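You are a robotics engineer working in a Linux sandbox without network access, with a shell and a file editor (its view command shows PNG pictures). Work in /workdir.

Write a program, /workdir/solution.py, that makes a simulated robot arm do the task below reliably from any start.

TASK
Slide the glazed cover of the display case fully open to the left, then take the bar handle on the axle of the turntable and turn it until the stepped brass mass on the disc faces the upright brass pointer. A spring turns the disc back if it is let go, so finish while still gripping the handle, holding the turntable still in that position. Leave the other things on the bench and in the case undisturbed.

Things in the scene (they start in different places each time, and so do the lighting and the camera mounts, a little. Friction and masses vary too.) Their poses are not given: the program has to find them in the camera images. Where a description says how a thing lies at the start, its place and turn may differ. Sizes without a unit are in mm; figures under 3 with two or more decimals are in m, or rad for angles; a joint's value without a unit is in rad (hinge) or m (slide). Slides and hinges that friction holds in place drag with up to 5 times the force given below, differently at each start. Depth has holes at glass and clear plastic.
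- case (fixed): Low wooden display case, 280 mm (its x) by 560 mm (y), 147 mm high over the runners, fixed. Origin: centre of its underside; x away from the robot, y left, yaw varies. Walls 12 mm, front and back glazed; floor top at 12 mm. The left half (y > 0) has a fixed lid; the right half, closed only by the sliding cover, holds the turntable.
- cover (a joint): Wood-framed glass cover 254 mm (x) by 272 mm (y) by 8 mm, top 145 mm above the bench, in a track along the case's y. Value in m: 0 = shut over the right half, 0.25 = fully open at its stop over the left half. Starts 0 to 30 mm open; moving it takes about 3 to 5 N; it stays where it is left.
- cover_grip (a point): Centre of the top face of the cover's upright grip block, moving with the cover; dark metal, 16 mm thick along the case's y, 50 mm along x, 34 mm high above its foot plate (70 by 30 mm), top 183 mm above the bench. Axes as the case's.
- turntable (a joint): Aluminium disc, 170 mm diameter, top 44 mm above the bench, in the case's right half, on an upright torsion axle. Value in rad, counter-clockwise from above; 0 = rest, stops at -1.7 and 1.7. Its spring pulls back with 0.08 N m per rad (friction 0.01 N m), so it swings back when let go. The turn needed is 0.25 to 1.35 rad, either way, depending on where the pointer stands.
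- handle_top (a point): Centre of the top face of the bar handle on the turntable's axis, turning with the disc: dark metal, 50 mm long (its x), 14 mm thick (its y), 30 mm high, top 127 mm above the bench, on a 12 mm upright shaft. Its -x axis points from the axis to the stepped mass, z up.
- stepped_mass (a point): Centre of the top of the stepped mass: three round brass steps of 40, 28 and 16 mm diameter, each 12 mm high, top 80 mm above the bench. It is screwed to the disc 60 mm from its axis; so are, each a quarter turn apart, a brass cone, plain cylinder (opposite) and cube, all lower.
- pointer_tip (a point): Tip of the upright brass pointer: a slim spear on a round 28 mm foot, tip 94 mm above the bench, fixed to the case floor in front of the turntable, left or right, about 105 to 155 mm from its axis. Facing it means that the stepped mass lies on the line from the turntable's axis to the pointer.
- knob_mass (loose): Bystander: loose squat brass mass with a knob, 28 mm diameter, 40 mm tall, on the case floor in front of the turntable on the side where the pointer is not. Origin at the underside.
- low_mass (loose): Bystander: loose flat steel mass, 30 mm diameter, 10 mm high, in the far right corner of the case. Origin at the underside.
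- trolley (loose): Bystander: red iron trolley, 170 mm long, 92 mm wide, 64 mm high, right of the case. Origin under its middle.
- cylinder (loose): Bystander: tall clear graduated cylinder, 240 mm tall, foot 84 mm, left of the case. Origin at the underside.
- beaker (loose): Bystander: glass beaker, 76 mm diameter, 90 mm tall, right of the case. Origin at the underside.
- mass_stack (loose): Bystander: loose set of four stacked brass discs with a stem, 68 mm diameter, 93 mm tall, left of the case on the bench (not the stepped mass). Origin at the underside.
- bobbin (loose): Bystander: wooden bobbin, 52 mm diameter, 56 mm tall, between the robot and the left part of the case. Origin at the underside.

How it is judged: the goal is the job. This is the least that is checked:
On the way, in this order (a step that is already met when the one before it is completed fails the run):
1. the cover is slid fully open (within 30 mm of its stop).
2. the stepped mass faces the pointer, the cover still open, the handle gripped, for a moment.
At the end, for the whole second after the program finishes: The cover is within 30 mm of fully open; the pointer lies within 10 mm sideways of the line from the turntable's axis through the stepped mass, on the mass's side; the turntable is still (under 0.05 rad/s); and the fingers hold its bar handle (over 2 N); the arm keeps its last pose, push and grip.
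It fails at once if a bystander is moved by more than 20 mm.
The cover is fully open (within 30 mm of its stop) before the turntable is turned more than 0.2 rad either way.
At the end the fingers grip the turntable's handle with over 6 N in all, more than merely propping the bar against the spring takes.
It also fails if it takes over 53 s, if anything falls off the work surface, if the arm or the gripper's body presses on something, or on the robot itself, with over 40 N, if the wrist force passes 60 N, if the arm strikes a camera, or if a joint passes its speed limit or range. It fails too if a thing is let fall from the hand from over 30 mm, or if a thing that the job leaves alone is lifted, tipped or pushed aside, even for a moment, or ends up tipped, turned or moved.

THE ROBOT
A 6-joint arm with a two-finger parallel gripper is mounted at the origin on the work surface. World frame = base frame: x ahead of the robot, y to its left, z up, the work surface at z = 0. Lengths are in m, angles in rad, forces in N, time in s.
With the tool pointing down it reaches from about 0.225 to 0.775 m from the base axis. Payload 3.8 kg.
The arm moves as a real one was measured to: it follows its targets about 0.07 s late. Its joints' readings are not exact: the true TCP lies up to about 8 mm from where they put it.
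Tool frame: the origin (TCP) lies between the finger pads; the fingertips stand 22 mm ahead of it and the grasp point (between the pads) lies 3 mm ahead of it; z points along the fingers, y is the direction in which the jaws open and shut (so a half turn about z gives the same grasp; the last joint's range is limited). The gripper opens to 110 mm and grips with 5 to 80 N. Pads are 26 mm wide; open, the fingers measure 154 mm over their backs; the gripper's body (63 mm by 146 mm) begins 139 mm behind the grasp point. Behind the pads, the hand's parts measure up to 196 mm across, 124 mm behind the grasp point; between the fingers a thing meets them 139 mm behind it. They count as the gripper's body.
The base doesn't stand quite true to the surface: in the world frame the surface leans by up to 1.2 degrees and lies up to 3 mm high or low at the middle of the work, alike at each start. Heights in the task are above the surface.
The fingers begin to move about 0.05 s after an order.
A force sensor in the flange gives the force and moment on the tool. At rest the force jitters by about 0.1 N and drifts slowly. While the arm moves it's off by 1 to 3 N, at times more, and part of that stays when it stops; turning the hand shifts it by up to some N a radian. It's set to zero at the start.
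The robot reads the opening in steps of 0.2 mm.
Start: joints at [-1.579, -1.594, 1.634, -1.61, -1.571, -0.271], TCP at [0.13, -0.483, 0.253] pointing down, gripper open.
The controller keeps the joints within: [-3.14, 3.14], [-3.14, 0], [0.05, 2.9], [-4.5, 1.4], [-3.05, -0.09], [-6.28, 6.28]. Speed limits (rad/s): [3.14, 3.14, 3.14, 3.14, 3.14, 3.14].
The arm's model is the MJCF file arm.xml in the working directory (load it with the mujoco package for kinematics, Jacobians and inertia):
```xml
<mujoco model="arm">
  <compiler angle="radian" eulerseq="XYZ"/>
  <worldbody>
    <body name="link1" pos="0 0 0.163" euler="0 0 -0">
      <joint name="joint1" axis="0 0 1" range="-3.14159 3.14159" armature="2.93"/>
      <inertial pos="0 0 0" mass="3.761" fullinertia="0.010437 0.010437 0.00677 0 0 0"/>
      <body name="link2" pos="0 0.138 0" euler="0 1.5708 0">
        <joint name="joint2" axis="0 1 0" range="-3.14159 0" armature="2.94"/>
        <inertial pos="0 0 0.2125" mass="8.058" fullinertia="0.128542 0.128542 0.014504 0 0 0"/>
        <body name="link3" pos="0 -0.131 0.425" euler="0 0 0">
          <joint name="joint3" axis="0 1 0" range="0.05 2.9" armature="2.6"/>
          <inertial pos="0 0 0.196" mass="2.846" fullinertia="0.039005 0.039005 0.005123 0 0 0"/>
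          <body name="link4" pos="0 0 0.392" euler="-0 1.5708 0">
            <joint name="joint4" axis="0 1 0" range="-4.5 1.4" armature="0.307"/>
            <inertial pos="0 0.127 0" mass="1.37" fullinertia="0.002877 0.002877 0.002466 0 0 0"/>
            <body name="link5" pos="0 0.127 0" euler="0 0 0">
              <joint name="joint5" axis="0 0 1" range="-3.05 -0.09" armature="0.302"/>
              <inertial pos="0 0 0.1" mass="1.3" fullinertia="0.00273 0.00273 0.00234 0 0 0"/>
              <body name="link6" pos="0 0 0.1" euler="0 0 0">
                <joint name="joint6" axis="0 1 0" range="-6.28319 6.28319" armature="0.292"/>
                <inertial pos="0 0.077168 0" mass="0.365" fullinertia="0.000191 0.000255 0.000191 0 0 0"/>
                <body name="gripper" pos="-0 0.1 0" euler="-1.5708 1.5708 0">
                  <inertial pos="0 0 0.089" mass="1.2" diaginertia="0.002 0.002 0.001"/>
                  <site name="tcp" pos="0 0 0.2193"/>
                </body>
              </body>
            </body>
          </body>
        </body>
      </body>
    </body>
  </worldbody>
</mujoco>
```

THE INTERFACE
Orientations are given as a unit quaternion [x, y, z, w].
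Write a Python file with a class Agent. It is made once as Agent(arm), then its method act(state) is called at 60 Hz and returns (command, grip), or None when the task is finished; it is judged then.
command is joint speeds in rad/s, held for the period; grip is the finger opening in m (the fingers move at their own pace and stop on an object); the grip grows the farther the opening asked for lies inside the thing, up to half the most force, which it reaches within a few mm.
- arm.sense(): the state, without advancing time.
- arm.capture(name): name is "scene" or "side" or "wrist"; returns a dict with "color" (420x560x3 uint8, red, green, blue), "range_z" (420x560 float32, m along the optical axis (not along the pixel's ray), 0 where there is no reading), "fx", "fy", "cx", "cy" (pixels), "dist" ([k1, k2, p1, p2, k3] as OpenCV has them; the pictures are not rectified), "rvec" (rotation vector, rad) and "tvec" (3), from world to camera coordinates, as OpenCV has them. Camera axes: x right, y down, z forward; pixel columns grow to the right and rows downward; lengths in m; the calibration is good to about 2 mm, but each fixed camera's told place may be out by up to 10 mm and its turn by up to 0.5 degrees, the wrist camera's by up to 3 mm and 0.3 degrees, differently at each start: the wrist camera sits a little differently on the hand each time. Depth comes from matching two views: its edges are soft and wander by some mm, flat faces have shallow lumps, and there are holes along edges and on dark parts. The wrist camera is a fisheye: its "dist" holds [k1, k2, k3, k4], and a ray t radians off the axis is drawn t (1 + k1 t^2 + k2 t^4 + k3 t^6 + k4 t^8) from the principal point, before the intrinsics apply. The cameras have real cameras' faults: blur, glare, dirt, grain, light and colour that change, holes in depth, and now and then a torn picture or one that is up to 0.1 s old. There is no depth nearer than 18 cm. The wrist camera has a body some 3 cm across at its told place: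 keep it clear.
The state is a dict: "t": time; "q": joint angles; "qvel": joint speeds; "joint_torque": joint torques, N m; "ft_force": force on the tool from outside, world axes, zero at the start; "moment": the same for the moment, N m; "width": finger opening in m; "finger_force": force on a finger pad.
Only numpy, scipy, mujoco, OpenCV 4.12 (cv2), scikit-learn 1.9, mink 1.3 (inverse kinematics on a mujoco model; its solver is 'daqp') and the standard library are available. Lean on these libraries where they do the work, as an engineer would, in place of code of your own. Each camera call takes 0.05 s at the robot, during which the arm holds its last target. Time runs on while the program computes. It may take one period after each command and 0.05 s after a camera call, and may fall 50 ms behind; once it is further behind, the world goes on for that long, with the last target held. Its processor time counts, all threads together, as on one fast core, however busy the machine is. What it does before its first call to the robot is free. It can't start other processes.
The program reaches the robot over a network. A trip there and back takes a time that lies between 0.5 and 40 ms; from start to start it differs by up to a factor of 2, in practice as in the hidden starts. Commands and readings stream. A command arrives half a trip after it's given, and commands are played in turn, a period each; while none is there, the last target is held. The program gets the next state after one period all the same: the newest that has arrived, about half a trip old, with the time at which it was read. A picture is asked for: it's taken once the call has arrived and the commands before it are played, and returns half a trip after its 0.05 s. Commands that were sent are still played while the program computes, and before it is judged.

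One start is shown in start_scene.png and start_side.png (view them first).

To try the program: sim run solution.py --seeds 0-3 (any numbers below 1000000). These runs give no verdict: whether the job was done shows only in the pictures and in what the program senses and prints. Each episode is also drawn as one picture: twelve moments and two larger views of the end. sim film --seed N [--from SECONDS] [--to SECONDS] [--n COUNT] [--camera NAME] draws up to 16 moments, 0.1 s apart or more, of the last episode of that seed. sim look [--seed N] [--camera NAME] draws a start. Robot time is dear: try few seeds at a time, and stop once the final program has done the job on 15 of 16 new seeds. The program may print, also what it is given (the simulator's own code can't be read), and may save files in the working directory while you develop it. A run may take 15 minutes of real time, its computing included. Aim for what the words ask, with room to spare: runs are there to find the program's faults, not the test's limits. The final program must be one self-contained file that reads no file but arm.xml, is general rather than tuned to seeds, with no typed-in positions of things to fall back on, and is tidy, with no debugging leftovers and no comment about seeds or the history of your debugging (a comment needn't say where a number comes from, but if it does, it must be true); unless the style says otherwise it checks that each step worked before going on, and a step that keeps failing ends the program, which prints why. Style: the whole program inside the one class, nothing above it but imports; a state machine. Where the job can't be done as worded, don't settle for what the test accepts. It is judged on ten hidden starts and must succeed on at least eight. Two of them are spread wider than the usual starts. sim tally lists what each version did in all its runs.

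View /workdir/start_scene.png

View /workdir/start_side.png

```bash
cd /workdir; ls -la; cat arm.xml; sim --help; nproc; python -V
```

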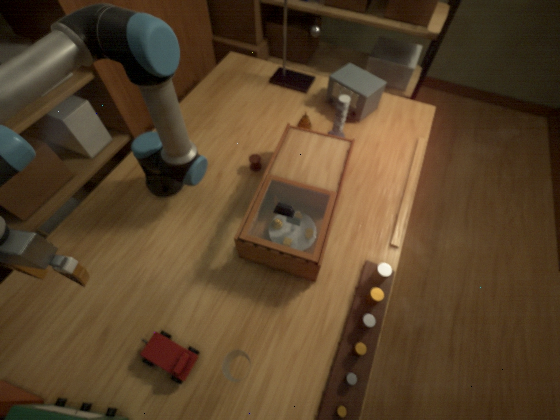

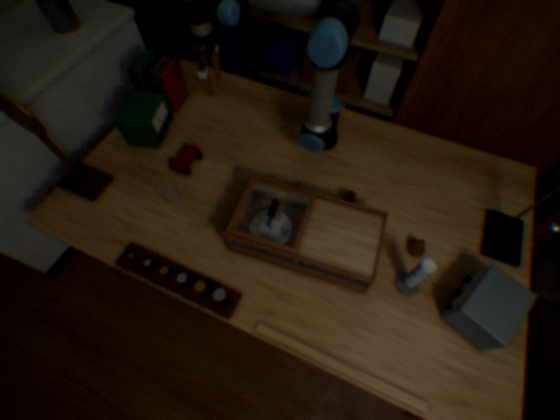

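```text
total 632
drwxr-xr-x  3 agent agent   4096 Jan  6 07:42 .
drwxr-xr-x 23 root  root    4096 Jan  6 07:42 ..
-rw-r--r--  1 agent agent   1907 Jan  1  1970 arm.xml
drwxr-xr-x  2 agent agent   4096 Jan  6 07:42 pics
-rw-r--r--  1 agent agent 345085 Jan  1  1970 start_scene.png
-rw-r--r--  1 agent agent 279141 Jan  1  1970 start_side.png
<mujoco model="arm">
  <compiler angle="radian" eulerseq="XYZ"/>
  <worldbody>
    <body name="link1" pos="0 0 0.163" euler="0 0 -0">
      <joint name="joint1" axis="0 0 1" range="-3.14159 3.14159" armature="2.93"/>
      <inertial pos="0 0 0" mass="3.761" fullinertia="0.010437 0.010437 0.00677 0 0 0"/>
      <body name="link2" pos="0 0.138 0" euler="0 1.5708 0">
        <joint name="joint2" axis="0 1 0" range="-3.14159 0" armature="2.94"/>
        <inertial pos="0 0 0.2125" mass="8.058" fullinertia="0.128542 0.128542 0.014504 0 0 0"/>
        <body name="link3" pos="0 -0.131 0.425" euler="0 0 0">
          <joint name="joint3" axis="0 1 0" range="0.05 2.9" armature="2.6"/>
          <inertial pos="0 0 0.196" mass="2.846" fullinertia="0.039005 0.039005 0.005123 0 0 0"/>
          <body name="link4" pos="0 0 0.392" euler="-0 1.5708 0">
            <joint name="joint4" axis="0 1 0" range="-4.5 1.4" armature="0.307"/>
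            <inertial pos="0 0.127 0" mass="1.37" fullinertia="0.002877 0.002877 0.002466 0 0 0"/>
            <body name="link5" pos="0 0.127 0" euler="0 0 0">
              <joint name="joint5" axis="0 0 1" range="-3.05 -0.09" armature="0.302"/>
              <inertial pos="0 0 0.1" mass="1.3" fullinertia="0.00273 0.00273 0.00234 0 0 0"/>
              <body name="link6" pos="0 0 0.1" euler="0 0 0">
                <joint name="joint6" axis="0 1 0" range="-6.28319 6.28319" armature="0.292"/>
                <inertial pos="0 0.077168 0" mass="0.365" fullinertia="0.000191 0.000255 0.000191 0 0 0"/>
                <body name="gripper" pos="-0 0.1 0" euler="-1.5708 1.5708 0">
                  <inertial pos="0 0 0.089" mass="1.2" diaginertia="0.002 0.002 0.001"/>
                  <site name="tcp" pos="0 0 0.2193"/>
                </body>
              </body>
            </body>
          </body>
        </body>
      </body>
    </body>
  </worldbody>
</mujoco>usage: sim [-h] {run,look,film,tally} ...

positional arguments:
  {run,look,film,tally}

options:
  -h, --help            show this help message and exit
4
Python 3.13.15
```

```bash
cd /workdir; for c in run look film tally; do sim $c --help; done; ls pics; sim look --seed 1 --camera wrist; sim look --seed 1
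```

```text
usage: sim run [-h] [--seeds SEEDS] [--film] program

positional arguments:
  program

options:
  -h, --help     show this help message and exit
  --seeds SEEDS
  --film
usage: sim look [-h] [--seed SEED] [--camera CAMERA]

options:
  -h, --help       show this help message and exit
  --seed SEED
  --camera CAMERA
usage: sim film [-h] [--seed SEED] [--from START] [--to STOP] [--n N]
                [--camera CAMERA]

options:
  -h, --help       show this help message and exit
  --seed SEED
  --from START
  --to STOP
  --n N
  --camera CAMERA
usage: sim tally [-h] [program]

positional arguments:
  program

options:
  -h, --help  show this help message and exit
picture: /workdir/pics/look_1.png
picture: /workdir/pics/look_2.png
```

View /workdir/pics/look_1.png

View /workdir/pics/look_2.png

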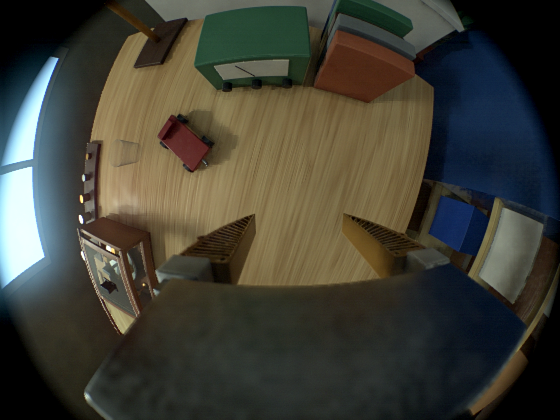

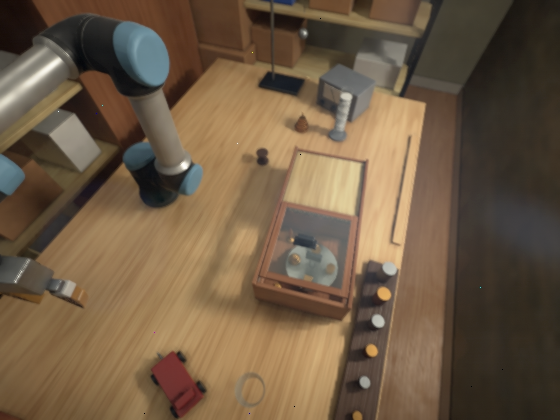

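```bash
mkdir -p /workdir/dev/data; cd /workdir; cat > dev/probe.py <<'E'
import numpy as np, mujoco, pickle, time, os
from scipy.spatial.transform import Rotation as R
class Agent:
    def __init__(s, arm):
        s.arm=arm; s.m=mujoco.MjModel.from_xml_path('arm.xml'); s.d=mujoco.MjData(s.m); s.g=s.run(); s.log=[]
    def fk(s,q):
        s.d.qpos[:]=q; mujoco.mj_kinematics(s.m,s.d); mujoco.mj_comPos(s.m,s.d)
        return s.d.site_xpos[0].copy(), s.d.site_xmat[0].reshape(3,3).copy()
    def ik(s,p,Rm,q):
        q=np.array(q)
        for i in range(100):
            a,b=s.fk(q); e=np.r_[p-a,R.from_matrix(Rm@b.T).as_rotvec()]
            J=np.zeros((6,6)); mujoco.mj_jacSite(s.m,s.d,J[:3],J[3:],0)
            dq=np.linalg.solve(J,e); q+=dq*min(1,.2/max(1e-9,abs(dq).max()))
        return q
    def move(s,q1,T):
        q0=s.q.copy(); n=int(T*60)
        for i in range(1,n+1):
            u=i/n; q=q0+(q1-q0)*(10*u**3-15*u**4+6*u**5); v=(q-s.q)*60; s.q=q
            yield v,.11
        for i in range(20): yield np.zeros(6),.11
    def snap(s,n):
        c=s.arm.capture(n); s.log.append((n,c,s.arm.sense()))
    def run(s):
        s.q=np.array(s.st['q']); p,R0=s.fk(s.q); print(p,R0,s.st)
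        for n in ['scene','side','wrist','scene','side']: s.snap(n)
        c=s.log[2][1]; Rc=R.from_rotvec(c['rvec']).as_matrix(); print('cam in tool',R0.T@(-Rc.T@c['tvec']-p),R0.T@Rc.T)
        for n,c,_ in s.log[:3]: print(n,{k:v for k,v in c.items() if k not in('color','range_z')})
        Rd=np.array([[0,-1,0],[-1,0,0],[0,0,-1.]])
        for P,Y in [([.4,-.2,.36],np.pi/2),([.45,-.1,.3],np.pi/2),([.45,-.1,.24],np.pi/2)]:
            Rm=R.from_euler('z',Y).as_matrix()@R0
            q=s.ik(np.array(P),Rm,s.q); print(q)
            yield from s.move(q,1.5)
            s.snap('wrist');s.snap('wrist')
        k=len(os.listdir('dev/data'))
        pickle.dump(s.log,open(f'dev/data/p{k}.pkl','wb'))
    def act(s,st):
        s.st=st
        return next(s.g,None)
E
sim run dev/probe.py --seeds 0; ls dev/data
```

```text
seed 0: ran (7.36 s)
  peaks (forces smoothed over 0.04 s; joint_speed as a share of its limit): {'wrist_N': 1.7, 'joint_speed': 0.32}
  printed:
    [ 0.12990045 -0.48282938  0.25309935] [[-2.59789926e-01  9.65665156e-01 -9.47655726e-08]
     [ 9.65665156e-01  2.59789926e-01  4.65855477e-06]
     [ 4.52322316e-06  1.11873379e-06 -1.00000000e+00]] {'t': 0.0, 'q': array([-1.579296, -1.594296,  1.6338  , -1.610304, -1.5708  , -0.271308]), 'qvel': array([ 0.00098748, -0.00064419, -0.00260059, -0.00055751, -0.00182266,
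            0.00025944]), 'joint_torque': array([-2.43227545e-01, -2.39492579e+01, -2.45016116e+01, -2.77409096e+00,
           -4.11686974e-02,  3.55353817e-03]), 'ft_force': array([0., 0., 0.]), 'moment': array([-7.59758902e-05, -1.06900505e-03,  6.46652271e-04]), 'finger_force': 0.0, 'width': 0.110432}
    cam in tool [-0.06751879  0.02486435 -0.199776  ] [[-5.47498362e-04  9.77983599e-01  2.08681051e-01]
     [-9.99999661e-01 -4.06999594e-04 -7.16209005e-04]
     [-6.15507557e-04 -2.08681372e-01  9.77983490e-01]]
    scene {'fx': 288.98333333333335, 'fy': 288.98333333333335, 'cx': 279.5, 'cy': 209.5, 'dist': array([-0.0033,  0.0014,  0.    ,  0.    ,  0.    ]), 'rvec': array([ 2.56973828,  0.47782592, -0.11683676]), 'tvec': array([-0.47332514, -0.08511917,  1.18254527])}
    side {'fx': 304.71000000000004, 'fy': 304.71000000000004, 'cx': 283.5833333333333, 'cy': 213.18666666666667, 'dist': array([0., 0., 0., 0., 0.]), 'rvec': array([ 1.47935556,  2.38299721, -0.61911882]), 'tvec': array([ 0.22896145, -0.33940895,  1.46884364])}
    wrist {'fx': 187.17125, 'fy': 187.4775, 'cx': 281.87125, 'cy': 204.95875, 'dist': array([-0.01833, -0.00669,  0.00142, -0.0001 ]), 'rvec': array([-0.40646564,  3.06976333,  0.32374718]), 'tvec': array([0.02428129, 0.46052432, 0.56135447])}
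    [-0.76795276 -1.69753833  1.45351622 -1.32678143 -1.57080152 -1.03076109]
    [-0.5136112  -1.68737878  1.60005787 -1.48348132 -1.57080132 -0.77641953]
    [-0.5136112  -1.68891284  1.75461662 -1.63650601 -1.57080132 -0.77641953]
seed 0 drawn, picture: /workdir/pics/film_1_0.png
1 run
p0.pkl
```

```bash
cd /workdir; cat > dev/show.py <<'E'
import pickle,sys,cv2,numpy as np
L=pickle.load(open(sys.argv[1],'rb')); rows=[]
for i in map(int,sys.argv[2:]):
    n,c,st=L[i]; z=c['range_z']; lo,hi=(.18,.65) if n=='wrist' else (.8,1.6)
    d=cv2.applyColorMap(np.uint8(np.clip((z-lo)/(hi-lo),0,1)*255),cv2.COLORMAP_TURBO); d[z==0]=0
    rows.append(np.hstack([c['color'][...,::-1],d]))
cv2.imwrite('dev/o.png',cv2.resize(np.vstack(rows),None,fx=1.4,fy=1.4,interpolation=cv2.INTER_CUBIC))
E
python dev/show.py dev/data/p0.pkl 0 1 ; cp dev/o.png dev/o1.png; python dev/show.py dev/data/p0.pkl 5 7 9
```

View /workdir/dev/o1.png

View /workdir/dev/o.png

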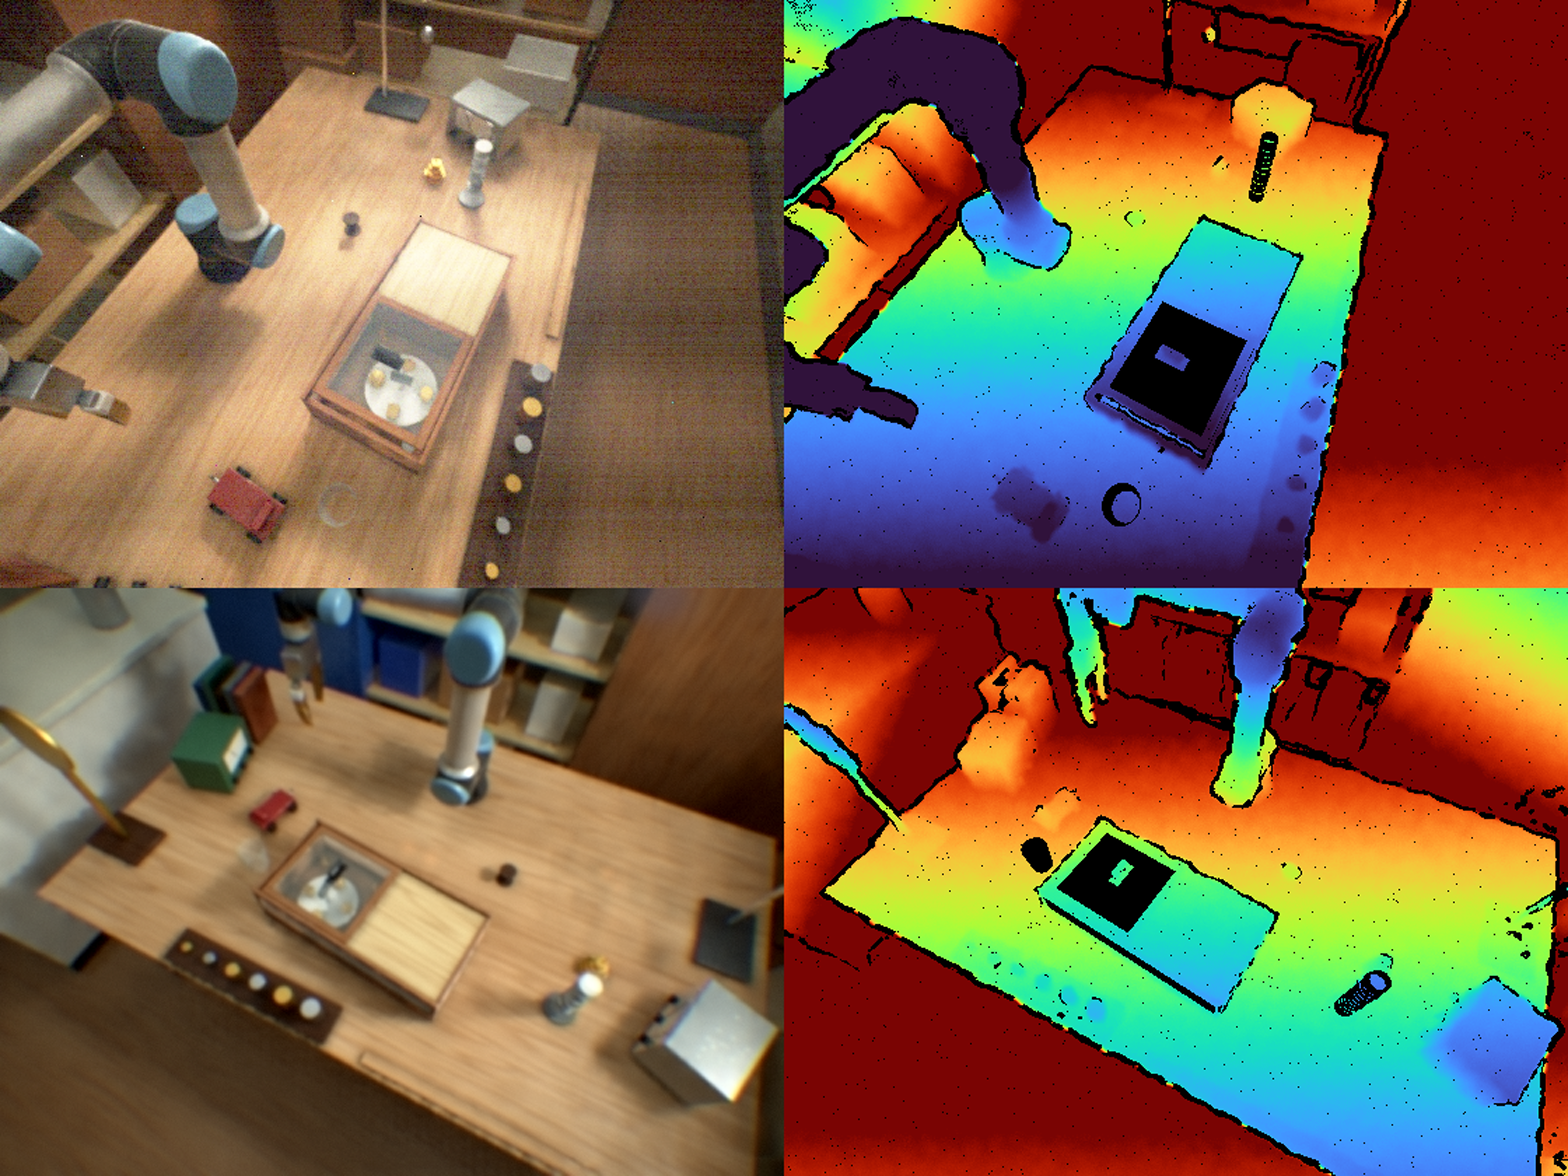

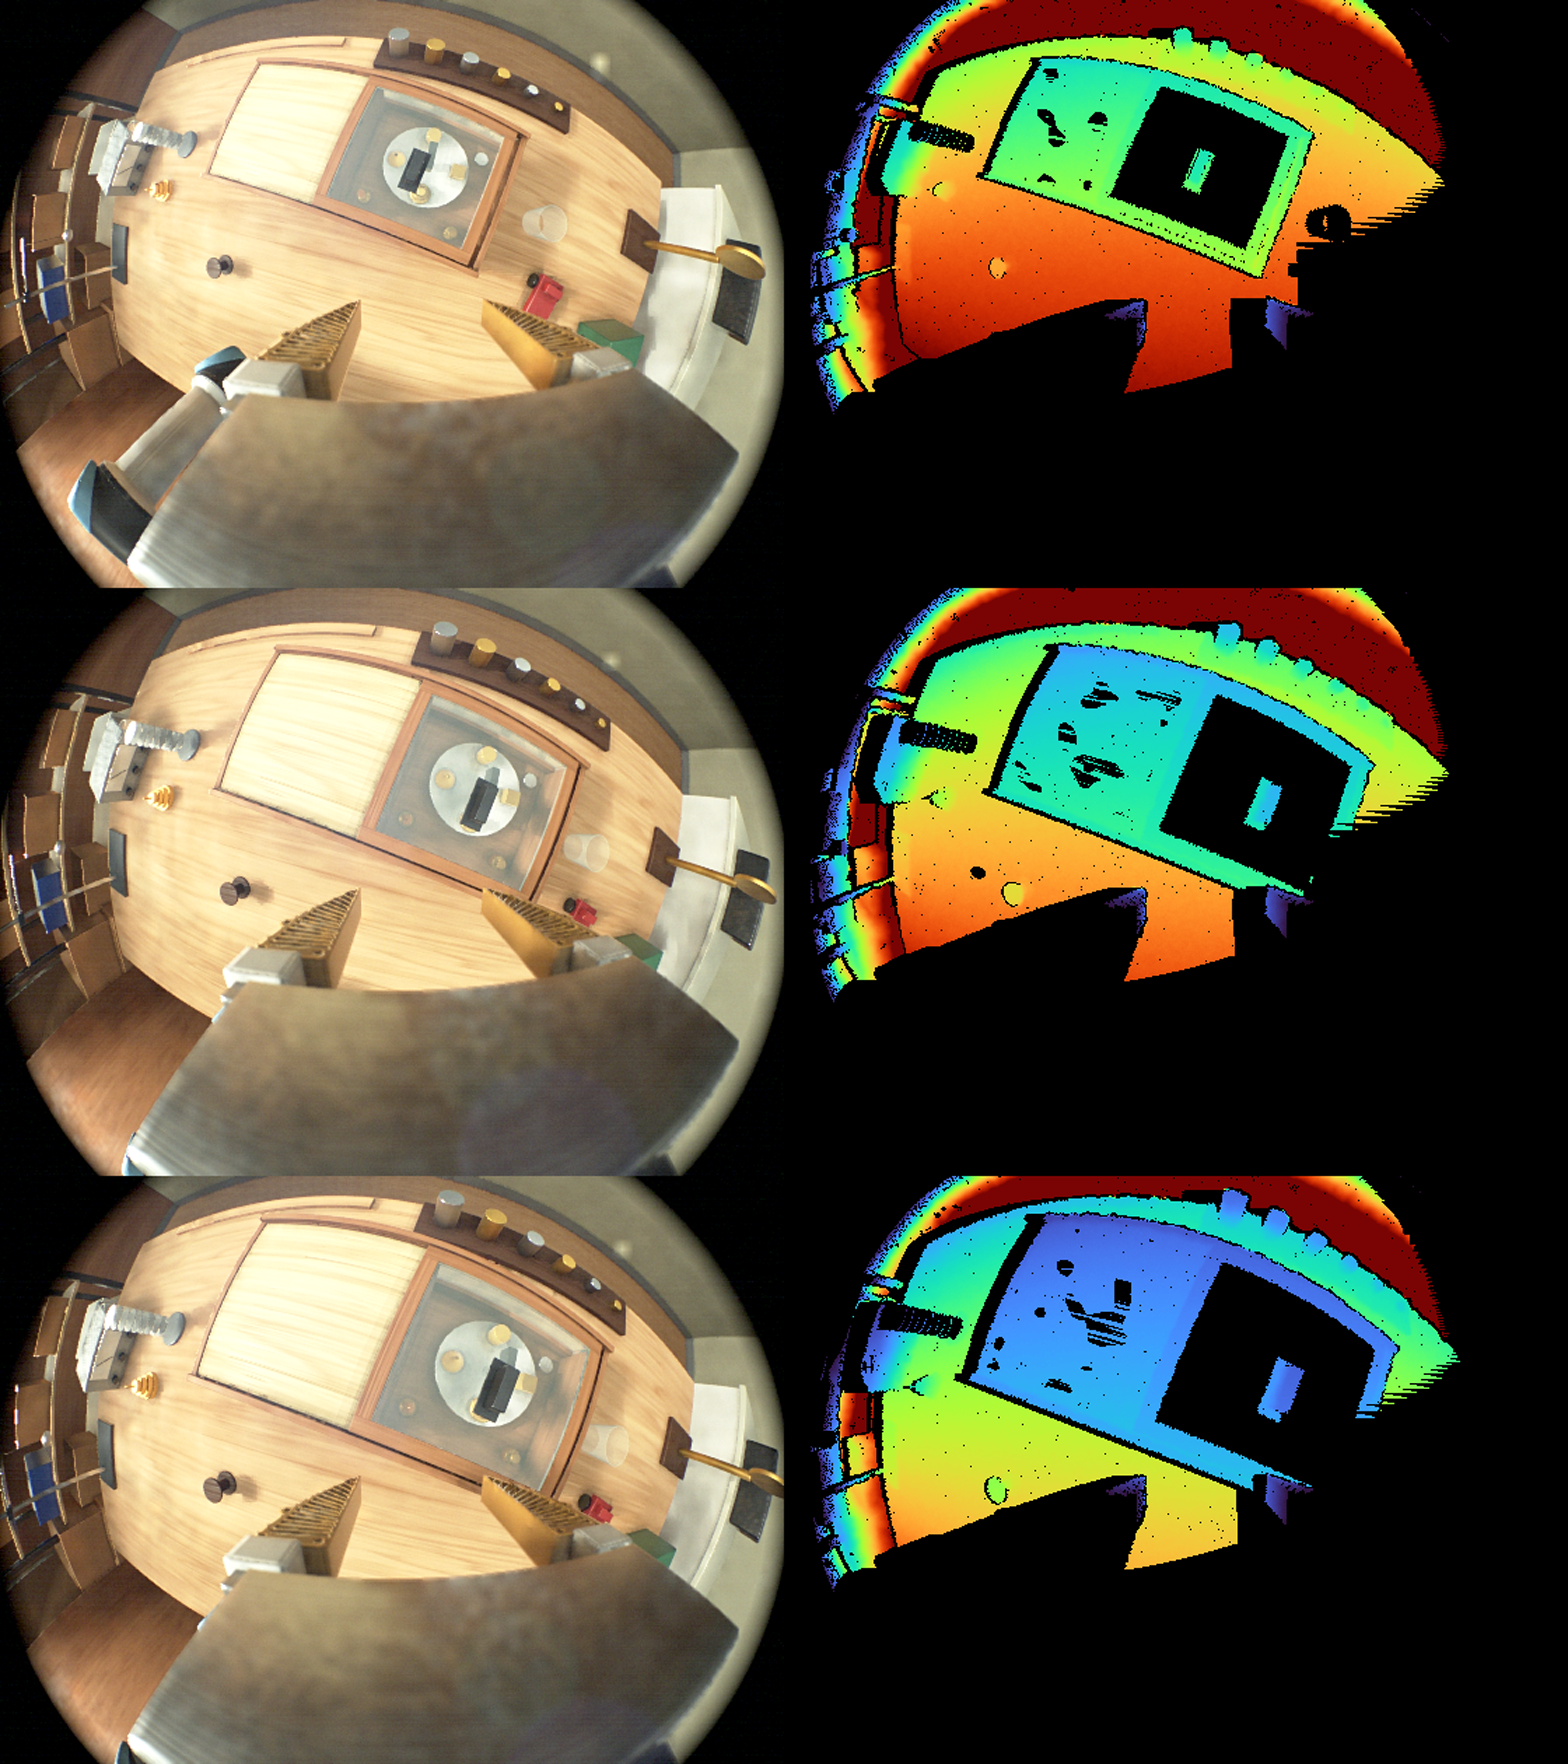

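```bash
cd /workdir; cat > dev/u.py <<'E'
import pickle,sys,cv2,numpy as np
def cloud(c):
    h,w=c['range_z'].shape; K=np.array([[c['fx'],0,c['cx']],[0,c['fy'],c['cy']],[0,0,1]])
    px=np.stack(np.meshgrid(np.arange(w),np.arange(h)),-1).reshape(-1,1,2).astype(float)
    n=(cv2.fisheye.undistortPoints(px,K,c['dist']) if len(c['dist'])==4 else cv2.undistortPoints(px,K,c['dist'])).reshape(-1,2)
    z=c['range_z'].ravel(); ok=(z>0)&(np.hypot(*n.T)<3)
    P=np.c_[n,np.ones(len(n))]*z[:,None]; R=cv2.Rodrigues(c['rvec'])[0]
    return ((P-c['tvec'])@R)[ok], c['color'].reshape(-1,3)[ok]
E
cat > dev/hm.py <<'E'
from u import *
L=pickle.load(open(sys.argv[1],'rb')); rows=[]
for i in map(int,sys.argv[2:]):
    P,C=cloud(L[i][1]); im=np.zeros((600,900,3),np.uint8)
    o=np.argsort(P[:,2]); P=P[o]; P=P[P[:,2]<.3]
    col=cv2.applyColorMap(np.uint8(np.clip((P[:,2]+.02)/.22,0,1)*255),cv2.COLORMAP_TURBO)[:,0]
    for p,c in zip(P,col): cv2.circle(im,(int((.45-p[1])*1000),int((.85-p[0])*1000)),1,c.tolist(),-1)
    rows.append(im)
cv2.imwrite('dev/o.png',np.vstack([np.hstack(rows[:2]),np.hstack(rows[2:])]))
E
python dev/hm.py dev/data/p0.pkl 0 1 5 9
```

View /workdir/dev/o.png

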